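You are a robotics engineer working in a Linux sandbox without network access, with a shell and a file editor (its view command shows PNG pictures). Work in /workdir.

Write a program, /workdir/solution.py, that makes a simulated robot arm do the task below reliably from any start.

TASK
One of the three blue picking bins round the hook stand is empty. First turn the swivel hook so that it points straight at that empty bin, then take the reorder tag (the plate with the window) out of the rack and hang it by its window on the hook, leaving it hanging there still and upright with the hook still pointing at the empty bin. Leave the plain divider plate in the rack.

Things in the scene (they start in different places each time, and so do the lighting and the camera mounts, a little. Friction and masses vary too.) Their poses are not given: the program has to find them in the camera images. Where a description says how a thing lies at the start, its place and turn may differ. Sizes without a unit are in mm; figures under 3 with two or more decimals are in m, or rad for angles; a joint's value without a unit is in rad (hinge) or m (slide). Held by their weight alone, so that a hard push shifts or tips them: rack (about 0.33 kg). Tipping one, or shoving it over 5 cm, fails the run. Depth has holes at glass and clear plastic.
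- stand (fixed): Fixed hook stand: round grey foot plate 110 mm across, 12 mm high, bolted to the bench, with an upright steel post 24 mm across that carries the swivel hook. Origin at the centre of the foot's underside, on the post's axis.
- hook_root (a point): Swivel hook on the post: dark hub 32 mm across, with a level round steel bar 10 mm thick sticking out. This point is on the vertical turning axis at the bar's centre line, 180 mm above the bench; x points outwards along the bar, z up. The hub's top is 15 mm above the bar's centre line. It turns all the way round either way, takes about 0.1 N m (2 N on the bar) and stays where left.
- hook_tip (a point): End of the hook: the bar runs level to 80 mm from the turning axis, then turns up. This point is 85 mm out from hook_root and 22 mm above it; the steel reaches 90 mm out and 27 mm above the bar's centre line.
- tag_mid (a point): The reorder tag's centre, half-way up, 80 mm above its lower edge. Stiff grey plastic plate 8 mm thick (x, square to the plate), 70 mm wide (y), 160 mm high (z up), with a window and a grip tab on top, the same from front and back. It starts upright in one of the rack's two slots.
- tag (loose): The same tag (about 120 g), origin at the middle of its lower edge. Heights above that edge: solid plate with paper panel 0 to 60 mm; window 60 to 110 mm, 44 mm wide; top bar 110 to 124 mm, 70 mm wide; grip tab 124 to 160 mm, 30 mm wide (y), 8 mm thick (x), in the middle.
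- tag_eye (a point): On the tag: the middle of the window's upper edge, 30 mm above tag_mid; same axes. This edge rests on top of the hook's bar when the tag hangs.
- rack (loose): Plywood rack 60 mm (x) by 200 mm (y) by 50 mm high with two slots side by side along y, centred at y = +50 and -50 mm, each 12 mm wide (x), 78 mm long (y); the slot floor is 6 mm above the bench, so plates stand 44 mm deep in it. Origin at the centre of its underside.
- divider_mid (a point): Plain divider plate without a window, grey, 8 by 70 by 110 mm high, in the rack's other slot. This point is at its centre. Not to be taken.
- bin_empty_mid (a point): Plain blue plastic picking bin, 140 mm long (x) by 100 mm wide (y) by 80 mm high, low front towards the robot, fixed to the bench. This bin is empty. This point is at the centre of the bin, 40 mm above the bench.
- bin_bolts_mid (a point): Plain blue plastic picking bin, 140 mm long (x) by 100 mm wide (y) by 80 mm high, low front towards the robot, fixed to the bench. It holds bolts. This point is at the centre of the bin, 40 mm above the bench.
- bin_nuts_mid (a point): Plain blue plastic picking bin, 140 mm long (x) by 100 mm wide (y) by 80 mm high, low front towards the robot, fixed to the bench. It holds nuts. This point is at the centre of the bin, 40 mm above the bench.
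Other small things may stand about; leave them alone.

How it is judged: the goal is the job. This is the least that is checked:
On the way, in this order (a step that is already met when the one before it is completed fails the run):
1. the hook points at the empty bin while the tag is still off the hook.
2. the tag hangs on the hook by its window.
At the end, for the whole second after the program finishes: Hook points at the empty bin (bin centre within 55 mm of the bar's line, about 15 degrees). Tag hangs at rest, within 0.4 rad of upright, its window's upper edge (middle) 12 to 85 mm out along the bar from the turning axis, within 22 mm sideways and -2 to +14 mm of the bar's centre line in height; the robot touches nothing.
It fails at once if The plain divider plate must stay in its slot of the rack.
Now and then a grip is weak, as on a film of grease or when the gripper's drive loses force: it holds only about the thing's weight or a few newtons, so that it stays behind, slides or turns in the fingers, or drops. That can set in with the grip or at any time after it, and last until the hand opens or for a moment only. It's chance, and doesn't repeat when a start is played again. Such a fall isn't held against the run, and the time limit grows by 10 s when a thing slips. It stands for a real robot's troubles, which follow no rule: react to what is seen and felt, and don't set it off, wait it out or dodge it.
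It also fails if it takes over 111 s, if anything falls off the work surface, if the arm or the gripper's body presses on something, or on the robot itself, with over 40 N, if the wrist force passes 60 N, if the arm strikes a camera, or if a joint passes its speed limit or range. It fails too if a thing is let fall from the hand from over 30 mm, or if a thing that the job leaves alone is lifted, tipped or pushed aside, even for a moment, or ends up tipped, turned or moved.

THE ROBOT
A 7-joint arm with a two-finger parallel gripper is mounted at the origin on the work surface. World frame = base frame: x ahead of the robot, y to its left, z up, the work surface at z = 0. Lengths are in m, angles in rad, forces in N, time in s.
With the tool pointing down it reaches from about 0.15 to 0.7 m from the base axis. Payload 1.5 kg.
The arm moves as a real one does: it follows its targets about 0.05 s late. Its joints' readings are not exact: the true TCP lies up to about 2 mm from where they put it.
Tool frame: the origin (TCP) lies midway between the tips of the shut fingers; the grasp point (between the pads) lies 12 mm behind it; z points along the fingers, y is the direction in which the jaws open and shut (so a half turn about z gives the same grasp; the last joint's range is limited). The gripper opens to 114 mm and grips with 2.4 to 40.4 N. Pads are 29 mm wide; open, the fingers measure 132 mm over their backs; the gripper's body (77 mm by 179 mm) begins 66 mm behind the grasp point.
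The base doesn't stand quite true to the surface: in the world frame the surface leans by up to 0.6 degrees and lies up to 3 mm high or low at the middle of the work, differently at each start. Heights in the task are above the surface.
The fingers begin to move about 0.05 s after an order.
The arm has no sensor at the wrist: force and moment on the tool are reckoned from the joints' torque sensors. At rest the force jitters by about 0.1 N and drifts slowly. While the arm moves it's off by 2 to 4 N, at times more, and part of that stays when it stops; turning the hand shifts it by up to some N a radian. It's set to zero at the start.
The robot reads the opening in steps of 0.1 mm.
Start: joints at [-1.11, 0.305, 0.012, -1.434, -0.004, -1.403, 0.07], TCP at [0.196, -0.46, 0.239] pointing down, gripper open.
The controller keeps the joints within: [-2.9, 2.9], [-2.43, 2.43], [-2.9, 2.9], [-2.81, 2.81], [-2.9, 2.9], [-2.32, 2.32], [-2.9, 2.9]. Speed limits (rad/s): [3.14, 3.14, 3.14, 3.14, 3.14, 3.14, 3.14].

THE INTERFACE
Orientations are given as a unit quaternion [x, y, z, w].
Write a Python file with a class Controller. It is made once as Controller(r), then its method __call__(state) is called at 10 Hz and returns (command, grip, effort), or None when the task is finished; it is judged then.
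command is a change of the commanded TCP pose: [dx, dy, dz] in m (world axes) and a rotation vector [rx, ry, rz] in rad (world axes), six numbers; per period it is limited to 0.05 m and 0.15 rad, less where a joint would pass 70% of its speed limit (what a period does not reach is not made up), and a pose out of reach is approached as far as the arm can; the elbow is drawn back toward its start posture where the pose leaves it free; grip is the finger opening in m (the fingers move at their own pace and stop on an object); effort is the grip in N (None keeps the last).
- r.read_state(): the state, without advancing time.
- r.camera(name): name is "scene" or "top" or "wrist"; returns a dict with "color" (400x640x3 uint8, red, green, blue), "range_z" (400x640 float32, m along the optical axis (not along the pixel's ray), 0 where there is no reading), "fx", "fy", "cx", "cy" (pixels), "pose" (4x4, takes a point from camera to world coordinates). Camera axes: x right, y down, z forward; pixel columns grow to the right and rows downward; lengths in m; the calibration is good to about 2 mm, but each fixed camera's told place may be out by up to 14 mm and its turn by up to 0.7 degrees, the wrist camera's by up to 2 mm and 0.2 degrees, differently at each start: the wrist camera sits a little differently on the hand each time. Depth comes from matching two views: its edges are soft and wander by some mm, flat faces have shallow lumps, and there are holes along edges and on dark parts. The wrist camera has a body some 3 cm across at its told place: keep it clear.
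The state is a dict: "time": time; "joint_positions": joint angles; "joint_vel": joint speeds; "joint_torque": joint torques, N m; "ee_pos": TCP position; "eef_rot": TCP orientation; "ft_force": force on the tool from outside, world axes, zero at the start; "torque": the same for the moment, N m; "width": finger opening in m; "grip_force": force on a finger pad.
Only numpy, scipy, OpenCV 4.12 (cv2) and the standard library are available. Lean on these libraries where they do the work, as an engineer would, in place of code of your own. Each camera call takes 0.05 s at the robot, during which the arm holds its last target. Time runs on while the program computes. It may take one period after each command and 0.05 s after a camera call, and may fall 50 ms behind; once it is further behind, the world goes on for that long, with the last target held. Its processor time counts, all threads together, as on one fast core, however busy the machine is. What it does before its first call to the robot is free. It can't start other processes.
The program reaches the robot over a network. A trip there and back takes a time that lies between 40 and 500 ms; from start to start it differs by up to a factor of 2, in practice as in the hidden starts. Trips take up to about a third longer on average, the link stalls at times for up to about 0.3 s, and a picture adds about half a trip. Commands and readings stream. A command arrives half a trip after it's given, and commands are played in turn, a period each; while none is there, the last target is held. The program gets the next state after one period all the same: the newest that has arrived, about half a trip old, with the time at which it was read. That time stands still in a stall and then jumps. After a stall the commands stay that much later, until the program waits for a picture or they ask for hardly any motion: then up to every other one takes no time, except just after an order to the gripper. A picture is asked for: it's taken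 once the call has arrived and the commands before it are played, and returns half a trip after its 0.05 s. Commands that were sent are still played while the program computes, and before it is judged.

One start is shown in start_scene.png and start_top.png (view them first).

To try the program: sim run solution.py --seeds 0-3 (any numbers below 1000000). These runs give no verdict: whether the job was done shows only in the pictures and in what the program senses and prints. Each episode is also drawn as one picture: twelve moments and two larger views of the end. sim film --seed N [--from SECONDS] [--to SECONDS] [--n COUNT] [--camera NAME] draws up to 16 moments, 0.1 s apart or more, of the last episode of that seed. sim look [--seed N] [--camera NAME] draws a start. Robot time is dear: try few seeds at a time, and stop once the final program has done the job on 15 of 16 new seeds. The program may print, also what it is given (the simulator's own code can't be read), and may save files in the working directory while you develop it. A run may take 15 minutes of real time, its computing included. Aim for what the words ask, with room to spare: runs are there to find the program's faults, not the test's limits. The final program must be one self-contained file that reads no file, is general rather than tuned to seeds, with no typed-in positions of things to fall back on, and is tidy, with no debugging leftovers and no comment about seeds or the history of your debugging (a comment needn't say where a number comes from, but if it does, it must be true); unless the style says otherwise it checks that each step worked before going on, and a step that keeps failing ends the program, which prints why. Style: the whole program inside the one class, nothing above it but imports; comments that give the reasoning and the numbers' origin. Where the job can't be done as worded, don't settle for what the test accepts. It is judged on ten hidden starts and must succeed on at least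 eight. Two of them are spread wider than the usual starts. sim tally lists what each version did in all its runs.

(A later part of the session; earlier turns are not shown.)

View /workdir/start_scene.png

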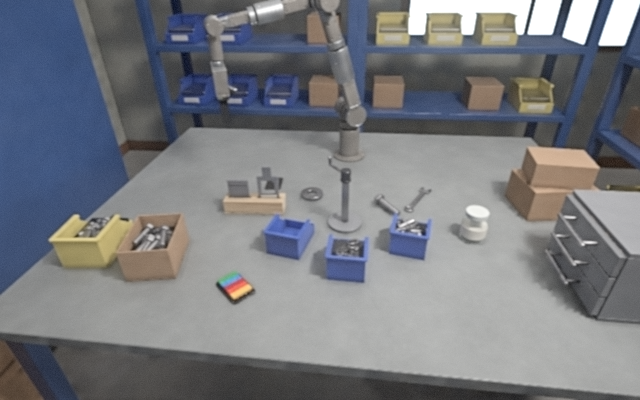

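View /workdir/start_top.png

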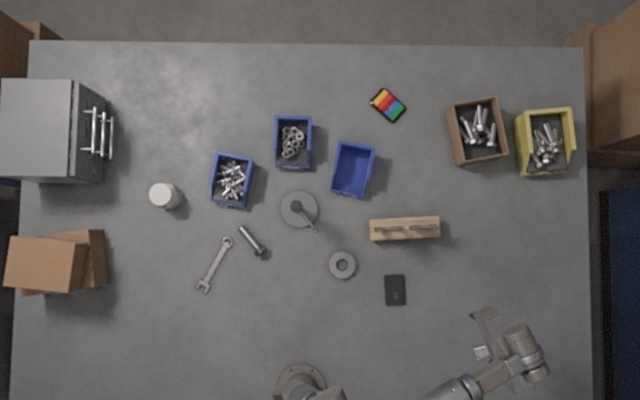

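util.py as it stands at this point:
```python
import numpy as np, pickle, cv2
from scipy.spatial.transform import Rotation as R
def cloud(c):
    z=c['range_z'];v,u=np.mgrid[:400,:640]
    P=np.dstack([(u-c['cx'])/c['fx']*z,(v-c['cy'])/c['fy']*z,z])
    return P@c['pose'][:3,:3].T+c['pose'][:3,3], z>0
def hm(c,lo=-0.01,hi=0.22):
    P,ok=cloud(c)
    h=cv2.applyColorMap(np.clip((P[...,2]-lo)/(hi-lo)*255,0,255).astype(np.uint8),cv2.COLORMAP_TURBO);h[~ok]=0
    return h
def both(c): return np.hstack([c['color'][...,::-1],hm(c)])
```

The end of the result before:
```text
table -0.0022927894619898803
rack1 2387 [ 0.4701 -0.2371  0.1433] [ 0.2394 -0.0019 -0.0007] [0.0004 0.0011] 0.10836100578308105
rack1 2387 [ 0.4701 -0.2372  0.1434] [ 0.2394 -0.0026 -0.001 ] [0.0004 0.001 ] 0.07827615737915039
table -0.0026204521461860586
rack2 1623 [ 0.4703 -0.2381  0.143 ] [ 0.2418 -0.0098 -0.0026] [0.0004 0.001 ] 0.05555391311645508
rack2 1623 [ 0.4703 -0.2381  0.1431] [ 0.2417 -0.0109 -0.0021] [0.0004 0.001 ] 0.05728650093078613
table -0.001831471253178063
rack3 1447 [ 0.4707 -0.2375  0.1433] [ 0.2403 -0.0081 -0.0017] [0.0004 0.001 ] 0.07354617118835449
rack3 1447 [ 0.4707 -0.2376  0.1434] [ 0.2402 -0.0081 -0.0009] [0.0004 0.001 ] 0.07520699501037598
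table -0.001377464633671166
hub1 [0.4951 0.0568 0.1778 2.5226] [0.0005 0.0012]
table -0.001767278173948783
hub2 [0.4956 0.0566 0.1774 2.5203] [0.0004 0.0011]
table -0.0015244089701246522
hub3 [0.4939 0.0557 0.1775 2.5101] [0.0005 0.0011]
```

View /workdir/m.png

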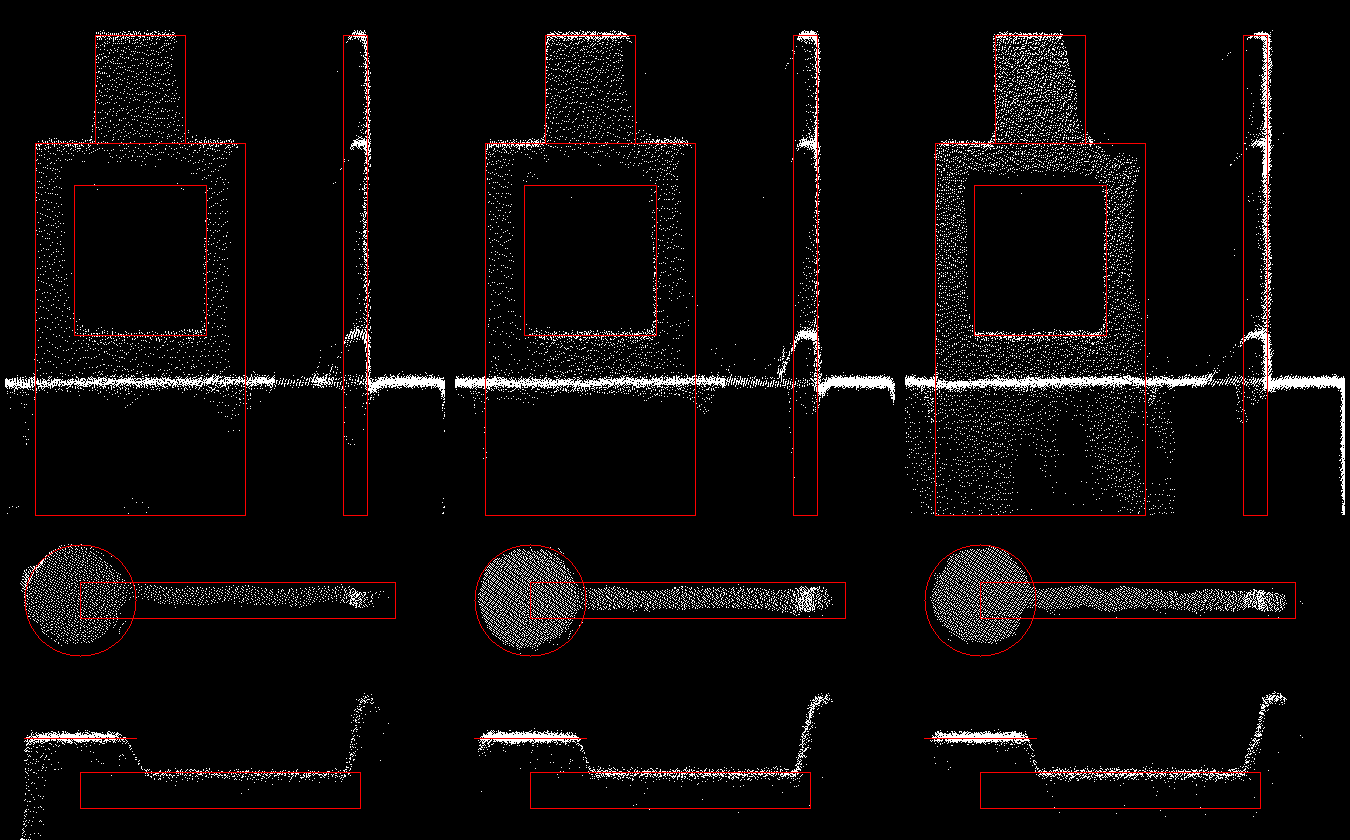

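```bash
cd /workdir; cat > solution.py <<'E'
import cv2
import numpy as np
from scipy import ndimage
from scipy.optimize import least_squares
from scipy.spatial.transform import Rotation


class Controller:
    EYE = 0.110
    BAR_RADIUS = 0.005
    TAB_WIDTH = 0.030
    GRIP_AT = 0.130
    JAWS_OPEN = 0.056
    GRIP_FORCE = 20.0
    CAMERA_X = 0.066
    HANG_AT = 0.050
    THREAD_FROM = 0.112
    THREAD_EYE = 0.037
    AIM_TOLERANCE = np.radians(4)

    def __init__(self, r):
        self.robot = r
        self.state = None
        self.target = None
        self.jaws = 0.0
        self.effort = self.GRIP_FORCE
        self.job = self.run()

    def __call__(self, state):
        self.state = state
        try:
            command = next(self.job, None)
        except RuntimeError as reason:
            self.say(f"giving up: {reason}")
            return None
        return None if command is None else (command, self.jaws, self.effort)

    def say(self, text):
        print(f"{self.state['time']:5.1f} s  {text}")

    # ------------------------------------------------------------------ geometry

    @staticmethod
    def pose(position=(0, 0, 0), yaw=0.0, pitch=0.0, roll=0.0):
        T = np.eye(4)
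        T[:3, :3] = Rotation.from_euler("ZYX", [yaw, pitch, roll]).as_matrix()
        T[:3, 3] = position
        return T

    def down(self, position, yaw):
        return self.pose(position, yaw, 0, np.pi)

    @staticmethod
    def local(T, points):
        return (points - T[:3, 3]) @ T[:3, :3]

    @staticmethod
    def world(T, points):
        return np.asarray(points) @ T[:3, :3].T + T[:3, 3]

    @staticmethod
    def wrap(angle, period=2 * np.pi):
        return (angle + period / 2) % period - period / 2

    @staticmethod
    def heading(v):
        return np.arctan2(v[1], v[0])

    @staticmethod
    def ray(angle):
        return np.array([np.cos(angle), np.sin(angle), 0.0])

    @staticmethod
    def box(*excess):
        e = np.array(excess)
        return np.sqrt((np.maximum(e, 0) ** 2).sum(0)) + np.minimum(e.max(0), 0)

    def tag_outline(self, y, z):
        y = np.abs(y)
        plate = self.box(y - 0.035, np.abs(z - 0.062) - 0.062)
        tab = self.box(y - 0.015, np.abs(z - 0.100) - 0.060)
        window = self.box(y - 0.022, np.abs(z - 0.085) - 0.025)
        return np.maximum(np.minimum(plate, tab), -window)

    def tag_distance(self, tag, points):
        x, y, z = self.local(tag, points).T
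        return self.box(np.abs(x) - 0.004, self.tag_outline(y, z))

    def hook_distance(self, hook, points):
        p = self.local(hook, points)
        distance = self.box(np.hypot(p[:, 0], p[:, 1]) - 0.016, p[:, 2] - 0.015)
        for start, span in np.array([[[0, 0, 0], [0.080, 0, 0]], [[0.080, 0, 0], [0.005, 0, 0.022]]]):
            along = np.clip((p - start) @ span / (span @ span), 0, 1)
            rod = np.linalg.norm(p - start - along[:, None] * span, axis=1) - self.BAR_RADIUS
            distance = np.minimum(distance, rod)
        return distance

    # -------------------------------------------------------------------- motion

    def tool(self):
        T = self.pose(self.state["ee_pos"])
        T[:3, :3] = Rotation.from_quat(self.state["eef_rot"]).as_matrix()
        return T

    def coordinates(self, T):
        yaw, pitch, roll = Rotation.from_matrix(T[:3, :3]).as_euler("ZYX")
        azimuth = self.heading(T[:3, 3] - 0.3 * T[:3, 2])
        return np.r_[T[:3, 3], azimuth + self.wrap(yaw - azimuth), pitch, roll % (2 * np.pi)]

    def move(self, *poses, speed=0.35, turn=1.2, force=20.0, holding=False):
        path = np.array([self.coordinates(T) for T in (self.target, *poses)])
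        legs = np.diff(path, axis=0)
        seconds = np.maximum(np.linalg.norm(legs[:, :3], axis=1) / speed, np.linalg.norm(legs[:, 3:], axis=1) / turn)
        marks = np.r_[0, np.cumsum(seconds + 1e-6)]
        count = np.arange(1, int(np.ceil(marks[-1] * 10)) + 4)
        pace = np.minimum(np.minimum(count, count[::-1]), 4)
        rest = self.state["ft_force"]
        for mark in np.cumsum(pace) / pace.sum() * marks[-1]:
            if np.linalg.norm(self.state["ft_force"] - rest) > force or (holding and not self.gripping()):
                return False
            c = [np.interp(mark, marks, column) for column in path.T]
            before, self.target = self.target, self.pose(c[:3], *c[3:])
            spin = Rotation.from_matrix(self.target[:3, :3] @ before[:3, :3].T).as_rotvec()
            yield np.r_[self.target[:3, 3] - before[:3, 3], spin]
        return True

    def travel(self, *poses, **limits):
        if not (yield from self.move(*poses, **limits)):
            raise RuntimeError("the hand met something on a path that should be free")

    def raised(self, height):
        T = self.target.copy()
        T[2, 3] = max(T[2, 3], height)
        return T

    def wait(self, seconds):
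        for _ in range(int(np.ceil(seconds * 10))):
            yield np.zeros(6)

    def gripping(self):
        return self.state["width"] > self.TAB_WIDTH - 0.006

    # -------------------------------------------------------------------- vision

    def picture(self, name):
        shot = self.robot.camera(name)
        self.state = self.robot.read_state()
        z = shot["range_z"]
        v, u = np.indices(z.shape, np.float32)
        rays = np.dstack([(u - shot["cx"]) / shot["fx"] * z, (v - shot["cy"]) / shot["fy"] * z, z])
        shot["xyz"] = self.world(shot["pose"], rays)
        shot["valid"] = z > 0
        shot["hsv"] = cv2.cvtColor(shot["color"], cv2.COLOR_RGB2HSV)
        return shot

    def look(self):
        yield from self.wait(0.3)
        shot = self.picture("wrist")
        self.target = self.tool()
        z, kernel = shot["range_z"], np.ones((3, 3), np.uint8)
        step = cv2.dilate(z, kernel) - cv2.erode(np.where(shot["valid"], z, np.float32(9)), kernel)
        p = self.local(self.target, shot["xyz"])
        hand = (p[..., 2] < -0.055) | ((p[..., 2] < 0.006) & (np.abs(p[..., 1]) > self.state["width"] / 2 - 0.005))
        shot["valid"] &= (step < 0.010) & ~hand
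        shot["points"] = shot["xyz"][shot["valid"]]
        return shot

    @staticmethod
    def thin(points, count=700):
        return points[::len(points) // count + 1]

    def bench_plane(self, shot):
        p = shot["xyz"][shot["valid"]]
        p = self.thin(p[(np.abs(p[:, 2]) < 0.05) & (np.hypot(p[:, 0], p[:, 1]) < 0.9) & (p[:, 0] > 0.1)], 4000)
        A = np.c_[p[:, :2], np.ones(len(p))]
        plane = np.array([0, 0, np.median(p[:, 2])])
        for band in (0.015, 0.008, 0.005, 0.004):
            near = np.abs(A @ plane - p[:, 2]) < band
            plane = np.linalg.lstsq(A[near], p[near, 2], rcond=None)[0]
        return plane

    @staticmethod
    def height(plane, points):
        return points[..., 2] - points[..., :2] @ plane[:2] - plane[2]

    @staticmethod
    def rectangle(points):
        centre, (a, b), angle = cv2.minAreaRect(points[:, :2].astype(np.float32))
        return np.r_[centre, 0], max(a, b), min(a, b), np.radians(angle) + (0 if a > b else np.pi / 2)

    @staticmethod
    def blue(shot):
        return cv2.inRange(shot["hsv"], (100, 80, 15), (130, 255, 255)) > 0

    def find_empty_bin(self, shot):
        xyz = shot["xyz"]
        blue = self.blue(shot)
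        blue &= ~shot["valid"] | ((np.abs(xyz[..., 2] - 0.04) < 0.09) & (np.hypot(xyz[..., 0], xyz[..., 1]) < 1.05))
        blue &= cv2.dilate(shot["valid"].astype(np.uint8), np.ones((7, 7), np.uint8)) > 0
        inside = cv2.distanceTransform(blue.astype(np.uint8), cv2.DIST_L2, 5)
        pixel = shot["pose"][2, 3] / shot["fx"]
        core = inside > 0.025 / pixel
        if not core.any():
            return None
        labels, _ = ndimage.label(core)
        core = labels == labels.flat[np.argmax(inside)]
        near = cv2.distanceTransform((~core).astype(np.uint8), cv2.DIST_L2, 5) < 0.04 / pixel
        centre, long, short, _ = self.rectangle(xyz[near & blue & shot["valid"]])
        return centre if abs(long - 0.14) < 0.03 and abs(short - 0.10) < 0.03 else None

    def blobs(self, shot, mask):
        labels, _ = ndimage.label(mask & shot["valid"], np.ones((3, 3)))
        for index, window in enumerate(ndimage.find_objects(labels), 1):
            member = labels[window] == index
            if member.sum() >= 8:
                yield shot["xyz"][window][member], shot["hsv"][window][member]

    def find_post(self, shot, bin_centre):
        plane = self.bench_plane(shot)
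        best = []
        for points, _ in self.blobs(shot, self.height(plane, shot["xyz"]) > 0.13):
            centre, long, _, _ = self.rectangle(points)
            if long < 0.14 and 0.16 < self.height(plane, points).max() < 0.23 and np.linalg.norm(centre - bin_centre) < 0.33:
                best = max(best, points, key=len)
        return np.r_[np.median(best[:, :2], axis=0), 0] if len(best) else None

    def find_rack(self, shot):
        height = self.height(self.bench_plane(shot), shot["xyz"])
        wood = cv2.inRange(shot["hsv"], (5, 35, 40), (30, 255, 255)) > 0
        found = []
        for points, _ in self.blobs(shot, wood & (height > 0.03) & (height < 0.075)):
            centre, long, short, angle = self.rectangle(points)
            if np.linalg.norm(centre) < 0.8:
                found.append((abs(long - 0.2) + abs(short - 0.06), *centre, angle))
        if not found or min(found)[0] > 0.05:
            return None
        _, *centre, angle = min(found)
        azimuth = self.heading(centre)
        return self.pose(centre, azimuth + self.wrap(angle + np.pi / 2 - azimuth, np.pi))

    def fit(self, start, residuals, free):
        def moved(x):
            step = np.zeros(6)
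            step[free] = x
            return start @ self.pose(step[:3], *step[3:])
        scale = np.array([1, 1, 1, 15, 15, 15])[free]
        result = least_squares(lambda x: residuals(moved(x)), np.zeros(len(free)), x_scale=scale,
                               loss="soft_l1", f_scale=0.001, max_nfev=25, ftol=1e-3)
        return moved(result.x), np.mean(np.abs(result.fun) < 0.002)

    def fit_hook(self, points, start, anchor=0.0):
        p = self.local(start, points)
        points = self.thin(points[(np.hypot(p[:, 0], p[:, 1]) < 0.1) & (np.abs(p[:, 2] - 0.008) < 0.025)])
        if len(points) < 60:
            return None
        hook, share = self.fit(start, lambda T: np.r_[self.hook_distance(T, points), anchor * (T - start)[:3, 3]], [0, 1, 2, 3])
        return hook if share > 0.7 else None

    def find_hook(self, shot, near):
        points = shot["points"]
        height = self.height(self.bench, points)
        points = points[(height > 0.172) & (height < 0.215) & (np.linalg.norm((points - near)[:, :2], axis=1) < 0.16)]
        cap = self.thin(points[np.abs(self.height(self.bench, points) - 0.195) < 0.004], 300)
        if len(cap) < 30:
            return None
        close = np.linalg.norm(cap[:, None] - cap, axis=2) < 0.02
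        hub = cap[close[close.sum(1).argmax()]].mean(0)
        out = np.linalg.norm((points - hub)[:, :2], axis=1)
        bar = points[(out > 0.03) & (out < 0.095)]
        if len(bar) < 30:
            return None
        return self.fit_hook(points, self.pose(hub - [0, 0, 0.015], self.heading(np.median(bar, axis=0) - hub)))

    def fit_tag(self, shot, points, start):
        points = self.thin(points)
        if len(points) < 100:
            return None
        side = np.sign(self.local(start, shot["pose"][:3, 3])[0])

        def residuals(T):
            x, y, z = self.local(T @ self.pose((0, 0, -self.EYE)), points).T
            return self.box(side * x - 0.004, self.tag_outline(y, z))
        eye, share = self.fit(start @ self.pose((0, 0, self.EYE)), residuals, list(range(6)))
        tag = eye @ self.pose((0, 0, -self.EYE))
        return tag if share > 0.75 else None

    def track_tag(self, shot, expected, floor):
        points = shot["points"]
        x, y, z = self.local(expected, points).T
        points = points[(np.abs(y) < 0.045) & (np.abs(x) < 0.02 + 0.5 * np.abs(z - 0.14)) & (np.abs(z - 0.07) < 0.11)
                        & (self.height(self.bench, points) > floor)]
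        points = points[self.hook_distance(self.hook, points) > 0.005]
        for slide in (0, 0.012, 0.024):
            tag = self.fit_tag(shot, points, expected @ self.pose((0, 0, -slide)))
            if tag is not None:
                return tag
        return None

    def tag_in_rack(self, shot):
        points = shot["points"]
        p, height = self.local(self.rack, points), self.height(self.bench, points)
        tab = points[(np.abs(p[:, 0]) < 0.06) & (np.abs(p[:, 1]) < 0.13) & (height > 0.14) & (height < 0.175)]
        if len(tab) < 40:
            return None
        start = self.rack.copy()
        start[:3, 3] = np.median(tab, axis=0)
        start[2, 3] += 0.006 - self.height(self.bench, start[:3, 3])
        return self.track_tag(shot, start, 0.058)

    # ------------------------------------------------------------------- the job

    def run(self):
        self.target = self.tool()
        yield from self.survey()
        for _ in range(4):
            yield from self.aim_hook()
            grasp = yield from self.take_tag()
            if grasp is not None and (yield from self.hang_tag(grasp)):
                if (yield from self.check_result()):
                    return
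            raise RuntimeError("lost")
        raise RuntimeError("the tag could not be hung in four tries")

    def survey(self):
        for name in ("top", "top", "scene"):
            shot = self.picture(name)
            self.bin, self.rack = self.find_empty_bin(shot), self.find_rack(shot)
            post = None if self.bin is None else self.find_post(shot, self.bin)
            if post is not None and self.rack is not None:
                break
        else:
            raise RuntimeError("the fixed cameras do not show the empty bin, the stand and the rack")
        for rise in (0.34, 0.38):
            aim = self.heading(self.bin - post)
            yaw = self.side_yaw(aim, post)
            view = self.down(post + 0.06 * self.ray(aim) - 0.04 * self.ray(yaw) + [0, 0, rise], yaw)
            yield from self.travel(self.raised(0.27), view)
            shot = yield from self.look()
            self.bench = self.bench_plane(shot)
            self.hook, centre = self.find_hook(shot, post), self.find_empty_bin(shot)
            if self.hook is not None and centre is not None:
                self.say(f"bin {self.bin - post} {centre - self.hook[:3, 3]}")
                self.bin = centre
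                return
        raise RuntimeError("the wrist camera does not show the hook and the empty bin")

    def side_yaw(self, aim, place):
        azimuth = self.heading(place)
        return azimuth + self.wrap(aim + np.pi / 2 - azimuth, np.pi)

    def aim_error(self):
        return self.wrap(self.heading(self.bin - self.hook[:3, 3]) - self.heading(self.hook[:3, 0]))

    def aim_hook(self, radius=0.052):
        for _ in range(4):
            error = self.aim_error()
            self.say(f"hook is {np.degrees(error):+.1f} deg off the empty bin")
            if abs(error) < self.AIM_TOLERANCE:
                return
            root, now, sense = self.hook[:3, 3], self.heading(self.hook[:3, 0]), np.sign(error)
            yaw = self.side_yaw(now + error, root)
            first = now - sense * np.arcsin(0.032 / radius)
            last = now + error - sense * np.arcsin((0.0145 + self.BAR_RADIUS) / radius)
            arc = [self.down(root + radius * self.ray(a) - [0, 0, 0.012], yaw) for a in np.linspace(first, last, 25)]
            over = self.pose((0, 0, 0.06))
            self.jaws = 0.0
            yield from self.travel(over @ arc[0])
            yield from self.move(*arc[:1], speed=0.12, force=12)
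            yield from self.move(*arc, speed=0.07, force=15)
            yield from self.wait(0.2)
            clear = self.pose(-sense * 0.008 * self.ray(now + error + np.pi / 2)) @ self.target
            view = self.down(root + 0.035 * self.ray(now + error) - 0.05 * self.ray(yaw) + [0, 0, 0.075], yaw)
            yield from self.travel(clear, over @ clear, view, speed=0.15)
            hook = self.find_hook((yield from self.look()), root)
            if hook is None:
                raise RuntimeError("lost sight of the hook")
            self.hook = hook
        raise RuntimeError("the hook does not turn to the empty bin")

    def take_tag(self):
        yaw = self.heading(self.rack[:3, 0])
        self.jaws = 0.114
        yield from self.travel(self.raised(0.26), self.down(self.world(self.rack, [0.02, 0, 0.26]), yaw))
        tag = self.tag_in_rack((yield from self.look()))
        if tag is None:
            return None
        grasp = self.pose((0, 0, self.GRIP_AT), 0, 0, np.pi)
        self.jaws = self.JAWS_OPEN
        yield from self.travel(tag @ self.pose((0, 0, 0.065)) @ grasp)
        closer = self.track_tag((yield from self.look()), tag, 0.058)
        if closer is None:
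            return None
        self.say(f"tag {np.round(self.coordinates(tag @ grasp), 4)} {np.round(self.coordinates(closer @ grasp), 4)}")
        tag = closer
        yield from self.move(tag @ self.pose((0, 0, 0.04)) @ grasp, tag @ grasp, speed=0.08, force=10)
        yield from self.wait(0.2)
        self.jaws = 0.0
        yield from self.wait(0.6)
        yield from self.move(self.pose((0, 0, 0.025)) @ self.target, speed=0.08, force=12)
        held = self.track_tag((yield from self.look()), self.pose((0, 0, 0.025)) @ tag, 0.058)
        self.say(f"width {self.state['width']} {self.state['grip_force']}")
        if held is None or not self.gripping():
            return None
        grasp = np.linalg.inv(held) @ self.target
        self.say(f"grasp {np.round(self.coordinates(grasp), 4)}")
        return grasp

    def eye_at(self, out, up, grasp):
        return self.hook @ self.pose((out, 0, up - self.EYE)) @ grasp

    def regard(self, grasp):
        shot = yield from self.look()
        tag = self.track_tag(shot, self.target @ np.linalg.inv(grasp), 0.09)
        if tag is None or not self.gripping():
            return shot, None
        grasp = np.linalg.inv(tag) @ self.target
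        self.say(f"grasp {np.round(self.coordinates(grasp), 4)} eye {self.local(self.hook, self.world(tag, [0, 0, self.EYE])).round(4)}")
        return shot, grasp

    def hang_tag(self, grasp):
        ready = self.eye_at(self.THREAD_FROM, self.THREAD_EYE, grasp)
        lifted = self.raised(ready[2, 3] + 0.02)
        a, b, root = self.coordinates(lifted), self.coordinates(ready), self.hook[:3, 3]
        r0, r1 = np.linalg.norm((a[:3] - root)[:2]), np.linalg.norm((b[:3] - root)[:2])
        t0 = self.heading(a[:3] - root)
        sweep = self.wrap(self.heading(b[:3] - root) - t0)
        path = []
        for s in np.linspace(0, 1, 15):
            c = a + s * (b - a)
            c[:2] = (root + (r0 + (r1 + 0.015 - r0) * min(1, 1.5 * s)) * self.ray(t0 + s * sweep))[:2]
            c[2] = a[2]
            path.append(self.pose(c[:3], *c[3:]))
        if not (yield from self.move(lifted, speed=0.2, holding=True)):
            return False
        if not (yield from self.move(*path, ready, speed=0.25, holding=True)):
            return False
        shot, grasp = yield from self.regard(grasp)
        if grasp is None:
            return False
        yield from self.move(self.eye_at(0.106, self.THREAD_EYE, grasp), self.eye_at(0.064, self.THREAD_EYE, grasp),
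                             self.eye_at(self.HANG_AT, 0.025, grasp), speed=0.06, force=10, holding=True)
        shot, grasp = yield from self.regard(grasp)
        if grasp is None:
            return False
        self.refit_hook(shot, self.target @ np.linalg.inv(grasp))
        yield from self.move(self.eye_at(self.HANG_AT, self.BAR_RADIUS, grasp), speed=0.04, force=8)
        yield from self.regard(grasp)
        self.say(f"force {self.state['ft_force']}")
        self.jaws = self.JAWS_OPEN
        yield from self.wait(0.5)
        yield from self.travel(self.target @ self.pose((0, 0, -0.06)), speed=0.12)
        return True

    def refit_hook(self, shot, tag):
        points = shot["points"]
        points = points[self.height(self.bench, points) > 0.16]
        hook = self.fit_hook(points[self.tag_distance(tag, points) > 0.006], self.hook, anchor=2.0)
        if hook is not None:
            self.say(f"hook moved {self.local(self.hook, hook[:3, 3]).round(4)} {self.local(self.hook, self.world(hook, [.05, 0, 0])).round(4)}")
            self.hook = hook
        return hook is not None

    def check_result(self):
        tag = self.hook @ self.pose((self.HANG_AT, 0, self.BAR_RADIUS - self.EYE))
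        self.jaws = 0.114
        for _ in range(6):
            shot = yield from self.look()
            tag = self.track_tag(shot, tag, 0.085)
            if tag is None:
                return False
            self.refit_hook(shot, tag)
            self.say(f"eye {self.local(self.hook, self.world(tag, [0, 0, self.EYE])).round(4)} "
                     f"{Rotation.from_matrix(self.hook[:3, :3].T @ tag[:3, :3]).as_rotvec().round(3)} aim {np.degrees(self.aim_error()):.1f}")
        return True
E
cat > rec.py <<'E'

import pickle as _pk, glob as _gl, traceback as _tb
_Base=Controller
class _Rec:
    def __init__(s,r): s.r=r; s.pics=[]
    def read_state(s):
        st=s.r.read_state()
        if s.pics and 'st' not in s.pics[-1]: s.pics[-1]['st']=st
        return st
    def camera(s,n):
        c=s.r.camera(n); s.pics.append(dict(c,name=n)); return c
class Controller(_Base):
    def __init__(s,r):
        s.rec=_Rec(r); s.log=[]; super().__init__(s.rec)
    def __call__(s,st):
        try: out=super().__call__(st)
        except Exception: print(_tb.format_exc()); out=None
        s.log.append((st,s.target.copy(),s.jaws))
        if out is None:
            k=len(_gl.glob('/workdir/data/r_*')); print('saved',k)
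            _pk.dump((s.log,s.rec.pics,{n:getattr(s,n,None) for n in('hook','bench','rack','bin')}),open(f'/workdir/data/r_{k}.pkl','wb'))
        return out
E
cat > off.py <<'E'
from util import *
from solution import Controller
np.set_printoptions(suppress=True,precision=4,linewidth=200)
class Fake:
    def __init__(s,c,st=None): s.c=c;s.st=st or c.get('st')
    def camera(s,n): return dict(s.c)
    def read_state(s): return s.st
def shot(C,c):
    C.robot=Fake(c);C.state=c.get('st')
    if c['fx']>500 or c['fx']<400: return C.picture('x')
    g=C.look()
    try:
        while True: next(g)
    except StopIteration as e: return e.value
E
python3 -c "
from off import *
import time
C=Controller(None)
log,p=pickle.load(open('data/p1_0.pkl','rb'))
cs=[pickle.load(open(f'data/p0_{k}.pkl','rb'))[n] for k in (0,1) for n in ('top','scene')]+[p['top']]
for c in cs:
    t=time.time();s=shot(C,c);b=C.find_empty_bin(s);r=C.find_rack(s);print(b,None if b is None else C.find_post(s,b),None if r is None else (r[:2,3],C.heading(r[:3,0])),time.time()-t)
C.rack=r
for n in ('hub1','hub2','hub3'):
    t=time.time();s=shot(C,p[n]);t1=time.time();C.bench=C.bench_plane(s);C.hook=C.find_hook(s,np.array([.49,.04,0]));print(C.bench,C.hook[:3,3],C.heading(C.hook[:3,0]),C.find_empty_bin(s),t1-t,time.time()-t)
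for n in ('rack1','rack2','rack3'):
    t=time.time();s=shot(C,p[n]);T=C.tag_in_rack(s);print(C.coordinates(T),time.time()-t)
"
```

```text
[0.6604 0.2805 0.    ] [0.4704 0.1964 0.    ] (array([ 0.4033, -0.2345]), np.float64(-0.1353650160993105)) 0.11060667037963867
None None (array([ 0.4118, -0.2619]), np.float64(-0.0931555107182087)) 0.04935407638549805
[0.6163 0.3315 0.    ] [0.5149 0.1504 0.    ] (array([ 0.4738, -0.2071]), np.float64(0.013337728675713367)) 0.08510327339172363
None None (array([ 0.4459, -0.2064]), np.float64(0.023776050986117236)) 0.05019259452819824
[0.5488 0.2299 0.    ] [0.4958 0.0431 0.    ] (array([ 0.4867, -0.3026]), np.float64(0.23040476322302064)) 0.07566499710083008
[ 0.0069  0.0055 -0.0049] [0.495  0.0567 0.1778] 2.5199795534066904 [0.5454 0.2442 0.    ] 0.022467851638793945 0.08068537712097168
[ 0.008   0.0057 -0.0057] [0.4952 0.0562 0.1774] 2.5119135872967053 [0.5432 0.2389 0.    ] 0.03321576118469238 0.10334515571594238
[ 0.005   0.0022 -0.0042] [0.4939 0.0557 0.1776] 2.505414588758119 None 0.0414736270904541 0.11406970024108887
[ 0.4704 -0.2369  0.0033  0.24   -0.0029  0.0012] 0.06935477256774902
[ 0.4719 -0.2383  0.003   0.2431 -0.0115  6.2801] 0.06071639060974121
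[ 0.4718 -0.2373  0.0032  0.2405 -0.0087  0.0008] 0.05208897590637207
```

```bash
cd /workdir; cat solution.py rec.py > dev.py; time sim run dev.py --seeds 1-2
```

```text
seed 1: ran (33.43 s, 0.1 s of it while the program computed)
  peaks (forces smoothed over 0.04 s; joint_speed as a share of its limit): {'wrist_N': 4.02, 'joint_speed': 0.42}
  printed:
      3.5 s  bin [0.18997151 0.08410033 0.        ] [ 0.19555935  0.0719978  -0.18054652]
      3.5 s  hook is -150.8 deg off the empty bin
     12.1 s  hook is -0.7 deg off the empty bin
     15.9 s  tag [ 0.4069 -0.2994  0.137  -0.095   0.0073  3.1481] [ 0.4078 -0.2994  0.1371 -0.1123  0.0179  3.1394]
     19.1 s  width 0.029784 19.917272329330444
     19.1 s  grasp [-1.0000e-03 -2.5000e-03  1.2990e-01 -3.6000e-03  5.5000e-03  3.1589e+00]
     23.5 s  grasp [-1.5000e-03 -1.9000e-03  1.3040e-01 -8.0000e-04  3.9000e-03  3.1382e+00] eye [0.1126 0.0003 0.036 ]
     25.6 s  grasp [-1.1000e-03 -2.8000e-03  1.2980e-01 -1.8000e-03  7.2000e-03  3.1546e+00] eye [0.0489 0.0004 0.0257]
     25.6 s  hook moved [0.0011 0.0022 0.    ] [0.0511 0.003  0.    ]
     27.1 s  grasp [-1.1000e-03 -2.6000e-03  1.2990e-01 -4.0000e-04  7.3000e-03  3.1525e+00] eye [ 0.0501 -0.0003  0.0047]
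     27.1 s  force [ 1.45237074  3.37208221 -1.22326998]
     29.1 s  hook moved [0.     0.002  0.0002] [0.05   0.0006 0.0002]
     29.1 s  eye [0.0498 0.0003 0.0045] [0.032 0.014 0.03 ] aim -1.1
     29.7 s  hook moved [ 0.0002 -0.     -0.    ] [ 0.0502  0.     -0.    ]
     29.7 s  eye [ 0.0496 -0.0006  0.0046] [0.03  0.016 0.032] aim -1.1
     30.3 s  hook moved [-0.      0.0003 -0.    ] [ 0.05    0.0003 -0.    ]
     30.3 s  eye [ 0.0497 -0.0021  0.0046] [0.028 0.014 0.028] aim -1.2
     30.8 s  hook moved [-0.0002 -0.0001  0.    ] [ 0.0498 -0.0001  0.    ]
     30.8 s  eye [ 0.0498 -0.0017  0.0045] [0.029 0.015 0.028] aim -1.2
     31.4 s  hook moved [ 0.0002 -0.0003 -0.    ] [ 0.0502 -0.0005 -0.    ]
     31.4 s  eye [ 0.0495 -0.0014  0.0045] [0.033 0.016 0.032] aim -1.0
     32.0 s  hook moved [-0.0001  0.0003 -0.0001] [ 0.0499  0.0004 -0.0001]
     32.0 s  eye [ 0.0498 -0.0021  0.0045] [0.032 0.012 0.031] aim -1.2
    saved 1
seed 2: ran (29.77 s, 0.15 s of it while the program computed)
  peaks (forces smoothed over 0.04 s; joint_speed as a share of its limit): {'wrist_N': 6.41, 'joint_speed': 0.59}
  printed:
      3.5 s  bin [0.10135829 0.18109668 0.        ] [ 0.09823827  0.18026005 -0.17894095]
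      3.5 s  hook is -119.6 deg off the empty bin
      9.3 s  hook is -1.8 deg off the empty bin
     12.6 s  tag [ 4.5640e-01 -1.5960e-01  1.3240e-01  9.8000e-03  2.8000e-03  3.1512e+00] [ 4.5640e-01 -1.5980e-01  1.3250e-01 -7.8000e-03 -1.0000e-04  3.1482e+00]
     15.8 s  width 0.029784 19.963953495025635
     15.8 s  grasp [-1.1000e-03 -1.0000e-04  1.2940e-01  2.0000e-04 -3.2000e-03  3.1414e+00]
     20.0 s  grasp [-1.8000e-03 -8.0000e-04  1.2950e-01 -4.3000e-03  1.0000e-03  3.1567e+00] eye [0.1153 0.0016 0.0367]
     22.1 s  grasp [-7.0000e-04 -1.4000e-03  1.2920e-01 -5.0000e-04 -1.9000e-03  3.1579e+00] eye [ 0.046  -0.0006  0.0256]
     22.1 s  hook moved [-0.0029 -0.0019  0.0003] [ 0.0471 -0.0006  0.0003]
     23.5 s  grasp [-1.1000e-03 -1.7000e-03  1.2920e-01 -2.3000e-03 -1.3000e-03  3.1593e+00] eye [ 0.0508 -0.      0.0051]
     23.5 s  force [-1.70558831  0.22319444  2.59353599]
     25.6 s  hook moved [ 0.0001  0.0006 -0.0002] [ 0.0501  0.0002 -0.0002]
     25.6 s  eye [ 0.0505 -0.0004  0.0051] [ 0.014 -0.009  0.004] aim -2.5
     26.1 s  hook moved [-0.0002  0.0001 -0.0001] [ 0.0498 -0.     -0.0001]
     26.1 s  eye [ 0.0507 -0.0002  0.0053] [ 0.013 -0.005  0.003] aim -2.3
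     26.7 s  hook moved [-0.0001 -0.0004  0.0001] [ 0.0499 -0.0002  0.0001]
     26.7 s  eye [ 0.0508 -0.001   0.0051] [ 0.011 -0.005 -0.002] aim -2.4
     27.2 s  hook moved [0.0004 0.0001 0.0001] [0.0504 0.0002 0.0001]
     27.2 s  eye [ 0.0505 -0.0014  0.0052] [ 0.022 -0.006 -0.004] aim -2.6
     27.8 s  hook moved [-0.0002 -0.0001 -0.    ] [ 0.0498 -0.     -0.    ]
     27.8 s  eye [ 0.0506 -0.001   0.0051] [ 0.018 -0.003 -0.002] aim -2.7
     28.4 s  hook moved [ 0.0002 -0.0001 -0.    ] [ 0.0502 -0.0004 -0.    ]
     28.4 s  eye [ 0.0503 -0.0009  0.0052] [ 0.017 -0.006  0.004] aim -2.4
    saved 0
seed 1 drawn, picture: /workdir/pics/film_5_1.png
seed 2 drawn, picture: /workdir/pics/film_5_2.png
2 run

real	1m13.353s
user	0m0.061s
sys	0m0.006s
```

View /workdir/pics/film_5_1.png

```bash
cd /workdir; cat > showrec.py <<'E'
import sys
from util import *
log,pics,_=pickle.load(open(f'data/r_{sys.argv[1]}.pkl','rb'))
a=int(sys.argv[2]) if len(sys.argv)>2 else 0
b=int(sys.argv[3]) if len(sys.argv)>3 else a+12
ims=[]
for i,c in list(enumerate(pics))[a:b]:
    im=c['color'][...,::-1].copy();cv2.putText(im,f"{i} {c['st']['time']:.1f}",(5,25),0,.8,(0,255,255),2);ims.append(cv2.resize(im,(512,320),interpolation=cv2.INTER_AREA))
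while len(ims)%3: ims.append(ims[0]*0)
cv2.imwrite('m.png',np.vstack([np.hstack(ims[i:i+3]) for i in range(0,len(ims),3)]));print(len(pics))
E
python3 showrec.py 1
```

View /workdir/m.png

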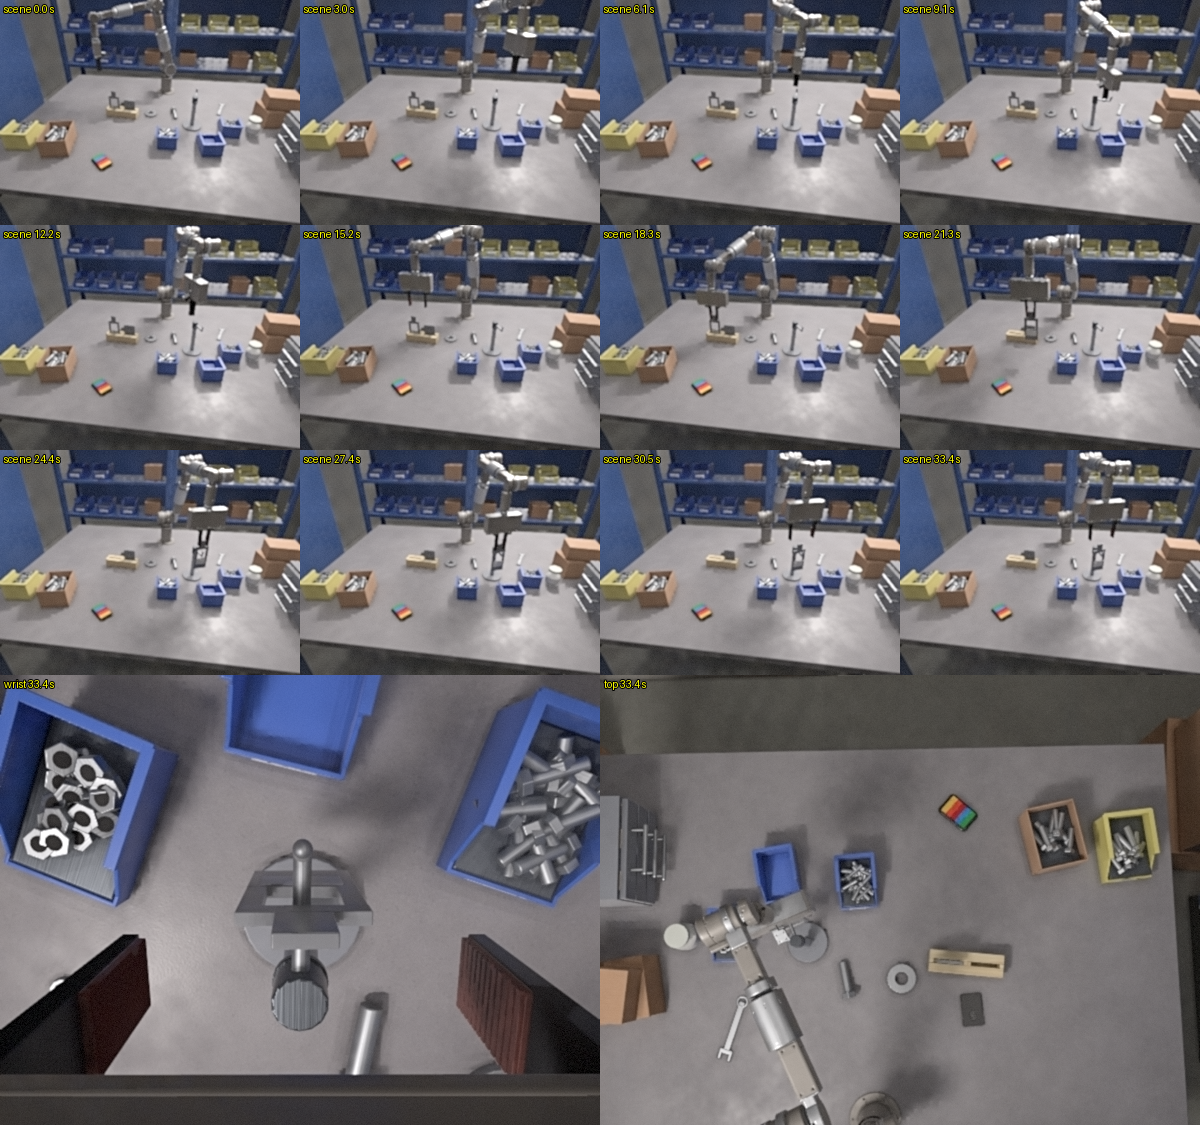

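```text
15
```

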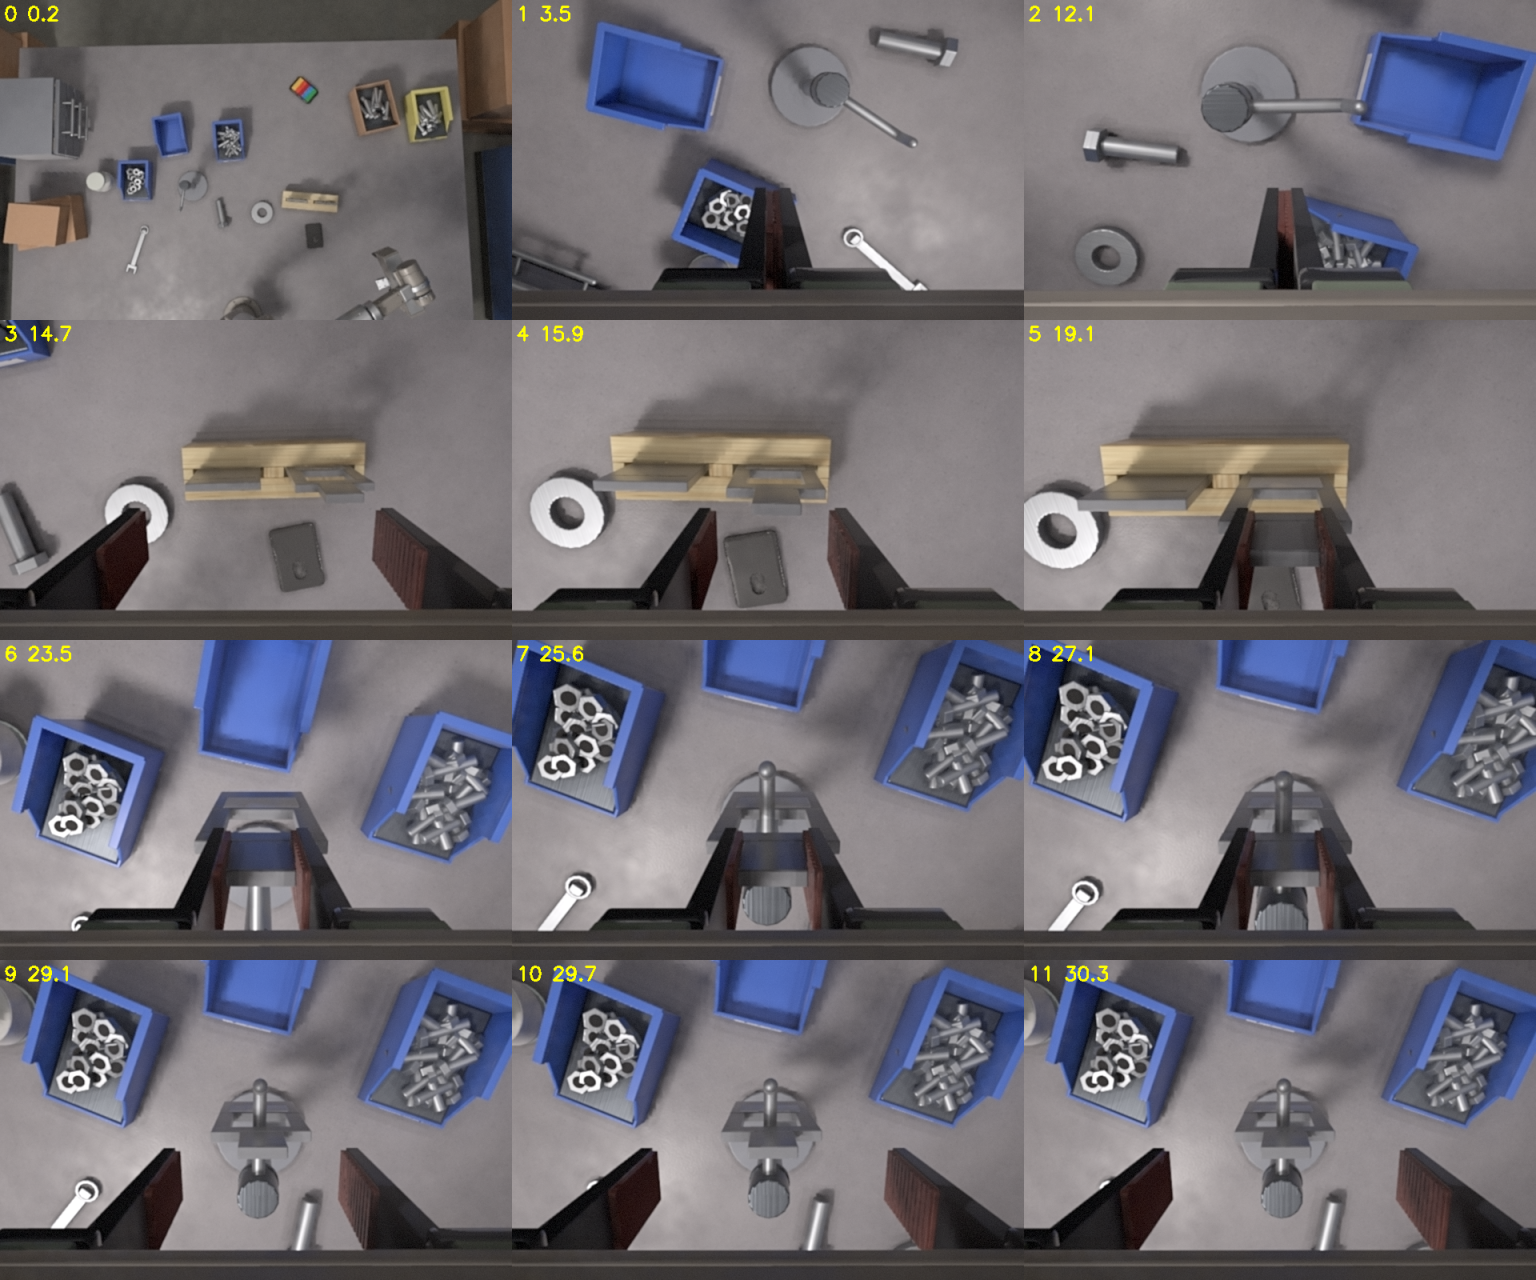

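```bash
cd /workdir; sed -i 's/for _ in range(6):/for _ in range(2):/' solution.py; cat solution.py rec.py > dev.py; time sim run dev.py --seeds 4-11 | grep -v "hook moved"; sim tally
```

```text
seed 4: ran (26.35 s, 0.16 s of it while the program computed)
  peaks (forces smoothed over 0.04 s; joint_speed as a share of its limit): {'wrist_N': 4.35, 'joint_speed': 0.42}
  printed:
      3.2 s  bin [ 0.12835602 -0.14479178  0.        ] [ 0.13440585 -0.15337746 -0.18031427]
      3.2 s  hook is +126.0 deg off the empty bin
      9.2 s  hook is -1.5 deg off the empty bin
     12.2 s  tag [ 0.424  -0.1253  0.1375  0.2236  0.007   3.1395] [ 0.4249 -0.1274  0.1374  0.2129  0.0157  3.1473]
     15.5 s  width 0.029784 19.98009502887726
     15.5 s  grasp [-1.1000e-03 -5.0000e-04  1.2920e-01 -2.4000e-03  5.2000e-03  3.1345e+00]
     18.7 s  grasp [-2.2000e-03 -3.5000e-03  1.2950e-01 -1.3000e-03  1.0000e-02  3.1475e+00] eye [0.1139 0.0014 0.0369]
     20.8 s  grasp [-7.0000e-04 -2.9000e-03  1.2930e-01  2.0000e-04  6.9000e-03  3.1651e+00] eye [0.0472 0.0008 0.0251]
     22.3 s  grasp [-1.2000e-03 -1.8000e-03  1.2930e-01 -3.8000e-03  6.8000e-03  3.1634e+00] eye [ 0.0509 -0.0012  0.0058]
     22.3 s  force [ 1.97951119  1.40972209 -1.08282428]
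     24.3 s  eye [ 0.0515 -0.0018  0.0048] [0.031 0.008 0.003] aim -1.8
     24.9 s  eye [ 0.0514 -0.002   0.0046] [0.034 0.006 0.034] aim -0.6
    saved 3
seed 5: ran (6.06 s, 0.05 s of it while the program computed)
  peaks (forces smoothed over 0.04 s; joint_speed as a share of its limit): {'wrist_N': 4.32, 'joint_speed': 0.22}
  printed:
      4.6 s  giving up: the wrist camera does not show the hook and the empty bin
    saved 2
seed 6: ran (26.67 s, 0.16 s of it while the program computed)
  peaks (forces smoothed over 0.04 s; joint_speed as a share of its limit): {'wrist_N': 6.67, 'joint_speed': 0.46}
  printed:
      3.2 s  bin [ 0.14663117 -0.13826258  0.        ] [ 0.14543457 -0.14791778 -0.18297444]
      3.2 s  hook is +90.3 deg off the empty bin
      8.7 s  hook is +0.4 deg off the empty bin
     12.0 s  tag [ 0.5089 -0.2427  0.1386 -0.1845  0.0075  3.1398] [ 0.5092 -0.2426  0.1385 -0.1903  0.0103  3.143 ]
     15.6 s  width 0.029784 19.95606243610382
     15.6 s  grasp [-1.2000e-03 -1.0000e-04  1.2840e-01 -4.1000e-03  4.6000e-03  3.1401e+00]
     18.6 s  grasp [-1.4000e-03 -5.0000e-04  1.2820e-01 -7.0000e-04  3.6000e-03  3.1503e+00] eye [0.1121 0.0003 0.0374]
     20.9 s  grasp [-1.5000e-03 -1.0000e-03  1.2830e-01  1.8000e-03  4.2000e-03  3.1606e+00] eye [0.0494 0.0006 0.0247]
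     22.4 s  grasp [-1.3000e-03 -5.0000e-04  1.2790e-01 -4.5000e-03  3.2000e-03  3.1408e+00] eye [ 0.0503 -0.0006  0.0059]
     22.4 s  force [-2.70112413  0.78855494  0.07350114]
     24.5 s  eye [0.0504 0.0006 0.0047] [0.003 0.013 0.01 ] aim -0.1
     25.2 s  eye [ 0.0502 -0.0001  0.0047] [0.007 0.013 0.013] aim -0.2
    saved 4
seed 7: ran (27.87 s, 0.1 s of it while the program computed)
  peaks (forces smoothed over 0.04 s; joint_speed as a share of its limit): {'wrist_N': 7.5, 'joint_speed': 0.31}
  printed:
      3.3 s  bin [0.08992366 0.1766657  0.        ] [ 0.08331617  0.17892691 -0.18134104]
      3.3 s  hook is -91.7 deg off the empty bin
      8.7 s  hook is -2.3 deg off the empty bin
     12.4 s  tag [ 4.5750e-01 -3.1810e-01  1.3420e-01 -2.2130e-01  1.9000e-03  3.1523e+00] [ 0.4582 -0.3186  0.134  -0.2339  0.0032  3.1537]
     15.7 s  width 0.029784 19.952633678913116
     15.7 s  grasp [-1.2000e-03 -2.5000e-03  1.2890e-01 -1.1300e-02  5.0000e-03  3.1516e+00]
     20.3 s  grasp [ 8.0000e-04  1.2000e-03  1.2910e-01 -1.4000e-03  6.0000e-03  3.1591e+00] eye [ 0.1124 -0.0029  0.037 ]
     22.5 s  grasp [-1.0000e-03 -7.0000e-04  1.2890e-01 -4.4000e-03  4.5000e-03  3.1372e+00] eye [0.049  0.0017 0.0252]
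     23.9 s  grasp [-1.2000e-03 -8.0000e-04  1.2890e-01 -9.9000e-03  4.8000e-03  3.1372e+00] eye [ 0.0503 -0.0002  0.0051]
     23.9 s  force [-2.12976389 -0.17028124 -2.16522821]
     25.9 s  eye [ 0.051  -0.      0.0052] [-0.01  -0.006  0.001] aim -2.9
     26.4 s  eye [0.0507 0.0014 0.0052] [-0.015 -0.004 -0.014] aim -3.2
    saved 5
seed 8: ran (17.69 s, 0.11 s of it while the program computed)
  peaks (forces smoothed over 0.04 s; joint_speed as a share of its limit): {'wrist_N': 5.72, 'joint_speed': 0.32}
  printed:
      3.3 s  bin [ 0.13223613 -0.12899217  0.        ] [ 0.14369137 -0.13388484 -0.17991172]
      3.3 s  hook is +96.7 deg off the empty bin
      8.9 s  hook is +0.8 deg off the empty bin
     12.3 s  tag [ 0.498  -0.301   0.1365 -0.0795  0.004   3.1398] [ 0.4982 -0.3011  0.1362 -0.072   0.0132  3.1369]
     15.7 s  width 0.029886 2.628694586455822
     15.7 s  grasp [ 1.00e-04 -1.30e-03  1.55e-01 -5.00e-04  4.80e-03  3.13e+00]
     16.2 s  giving up: lost
    saved 6
seed 9: ran (27.97 s, 0.05 s of it while the program computed)
  peaks (forces smoothed over 0.04 s; joint_speed as a share of its limit): {'wrist_N': 4.9, 'joint_speed': 0.63}
  printed:
      3.3 s  bin [0.21638882 0.0722309  0.        ] [ 0.21589625  0.06463152 -0.17931884]
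      3.3 s  hook is +170.3 deg off the empty bin
     10.0 s  hook is -2.2 deg off the empty bin
     13.3 s  tag [ 0.4499 -0.2875  0.1365  0.1369  0.0098  3.1432] [ 0.4504 -0.2881  0.1366  0.1302  0.0062  3.1396]
     16.6 s  width 0.029784 19.999882578849792
     16.6 s  grasp [ 1.0000e-04 -2.0000e-04  1.3220e-01  2.5000e-03  6.4000e-03  3.1369e+00]
     20.5 s  grasp [-5.0000e-04 -1.6000e-03  1.3250e-01  1.6000e-03  6.3000e-03  3.1433e+00] eye [0.1133 0.0007 0.0367]
     22.6 s  grasp [ 1.0000e-04 -5.0000e-04  1.3210e-01  4.0000e-03  7.7000e-03  3.1481e+00] eye [ 0.049  -0.0007  0.0255]
     24.0 s  grasp [ 1.0000e-04 -1.3000e-03  1.3210e-01  7.0000e-03  6.5000e-03  3.1577e+00] eye [0.0498 0.0005 0.0049]
     24.0 s  force [-1.62895632  0.09825328 -1.64469242]
     26.0 s  eye [ 0.0498 -0.0002  0.0048] [0.004 0.005 0.02 ] aim -1.7
     26.6 s  eye [ 0.0501 -0.0003  0.0048] [0.001 0.007 0.009] aim -1.8
    saved 8
seed 10: ran (27.0 s, 0.1 s of it while the program computed)
  peaks (forces smoothed over 0.04 s; joint_speed as a share of its limit): {'wrist_N': 4.36, 'joint_speed': 0.5}
  printed:
      3.3 s  bin [0.1132143  0.20015554 0.        ] [ 0.1091068   0.19328434 -0.18108746]
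      3.3 s  hook is -114.1 deg off the empty bin
      9.1 s  hook is -1.7 deg off the empty bin
     12.3 s  tag [ 0.4043 -0.1277  0.1366  0.1636  0.012   3.1604] [ 0.404  -0.1271  0.1364  0.1605  0.0116  3.1494]
     15.6 s  width 0.029886 19.849847462028265
     15.6 s  grasp [-1.8000e-03 -2.6000e-03  1.2910e-01 -5.0000e-03  5.4000e-03  3.1576e+00]
     19.6 s  grasp [ 1.3000e-03  2.0000e-04  1.2940e-01 -3.3000e-03 -5.0000e-04  3.1677e+00] eye [ 0.1113 -0.0026  0.0368]
     21.6 s  grasp [-1.7000e-03 -2.4000e-03  1.2930e-01 -1.1500e-02  3.0000e-03  3.1569e+00] eye [0.0499 0.0022 0.0252]
     23.1 s  grasp [-1.800e-03 -3.600e-03  1.292e-01 -7.300e-03  4.000e-03  3.188e+00] eye [0.0506 0.0009 0.0053]
     23.1 s  force [ 0.11899715 -0.76810351 -0.70459927]
     25.1 s  eye [ 0.051  -0.0001  0.005 ] [ 0.013 -0.001 -0.015] aim -2.8
     25.6 s  eye [0.0509 0.0003 0.0048] [ 0.01   0.001 -0.011] aim -3.0
    saved 7
seed 11: ran (38.48 s, 0.15 s of it while the program computed)
  peaks (forces smoothed over 0.04 s; joint_speed as a share of its limit): {'wrist_N': 4.26, 'joint_speed': 0.41}
  printed:
      5.0 s  bin [ 0.21722922 -0.00793145  0.        ] [ 0.21974885 -0.00978358 -0.17451035]
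      5.0 s  hook is -139.9 deg off the empty bin
     11.6 s  hook is +5.3 deg off the empty bin
     15.5 s  hook is +4.5 deg off the empty bin
     19.5 s  hook is +3.9 deg off the empty bin
     23.3 s  tag [ 5.1180e-01 -1.9740e-01  1.3140e-01 -1.5160e-01  1.7000e-03  3.1366e+00] [ 5.1180e-01 -1.9760e-01  1.3150e-01 -1.4250e-01  1.2000e-03  3.1362e+00]
     26.8 s  width 0.029784 19.96536612510681
     26.8 s  grasp [-3.0000e-04  3.0000e-04  1.2810e-01  5.2000e-03  8.2000e-03  3.1278e+00]
     30.1 s  grasp [-4.0000e-04 -1.4000e-03  1.2830e-01  2.5000e-03  8.5000e-03  3.1317e+00] eye [0.1131 0.0002 0.0364]
     32.4 s  grasp [-4.0000e-04 -0.0000e+00  1.2790e-01  5.2000e-03  8.1000e-03  3.1386e+00] eye [ 0.0487 -0.0001  0.0256]
     34.0 s  grasp [-4.0000e-04 -8.0000e-04  1.2780e-01  3.2000e-03  7.9000e-03  3.1511e+00] eye [0.05   0.0006 0.0051]
     34.0 s  force [ 1.24319717 -0.68444203  0.56474655]
     36.3 s  eye [ 0.0509 -0.0003  0.005 ] [0.004 0.    0.042] aim 4.2
     37.0 s  eye [ 0.0508 -0.0007  0.0051] [0.004 0.003 0.031] aim 3.9
    saved 9
seed 4 drawn, picture: /workdir/pics/film_13_4.png
seed 5 drawn, picture: /workdir/pics/film_13_5.png
seed 6 drawn, picture: /workdir/pics/film_13_6.png
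seed 7 drawn, picture: /workdir/pics/film_13_7.png
seed 8 drawn, picture: /workdir/pics/film_13_8.png
seed 9 drawn, picture: /workdir/pics/film_13_9.png
seed 10 drawn, picture: /workdir/pics/film_13_10.png
seed 11 drawn, picture: /workdir/pics/film_13_11.png
8 run
version 1, probe.py: 2 runs, on seeds 1-2; peak wrist force 0 N, highest fall 0 mm, largest shift of a thing to be left alone 0 mm
version 2, probe.py: 1 runs, on seeds 3; peak wrist force 3 N, highest fall 0 mm, largest shift of a thing to be left alone 0 mm
version 3, dev.py: 2 runs, on seeds 1-2; peak wrist force 6 N, highest fall 0 mm, largest shift of a thing to be left alone 1 mm
version 4, dev.py: 8 runs, on seeds 4-11; peak wrist force 8 N, highest fall 0 mm, largest shift of a thing to be left alone 0 mm
The program as it stands hasn't run.

real	2m24.566s
user	0m0.049s
sys	0m0.018s
```

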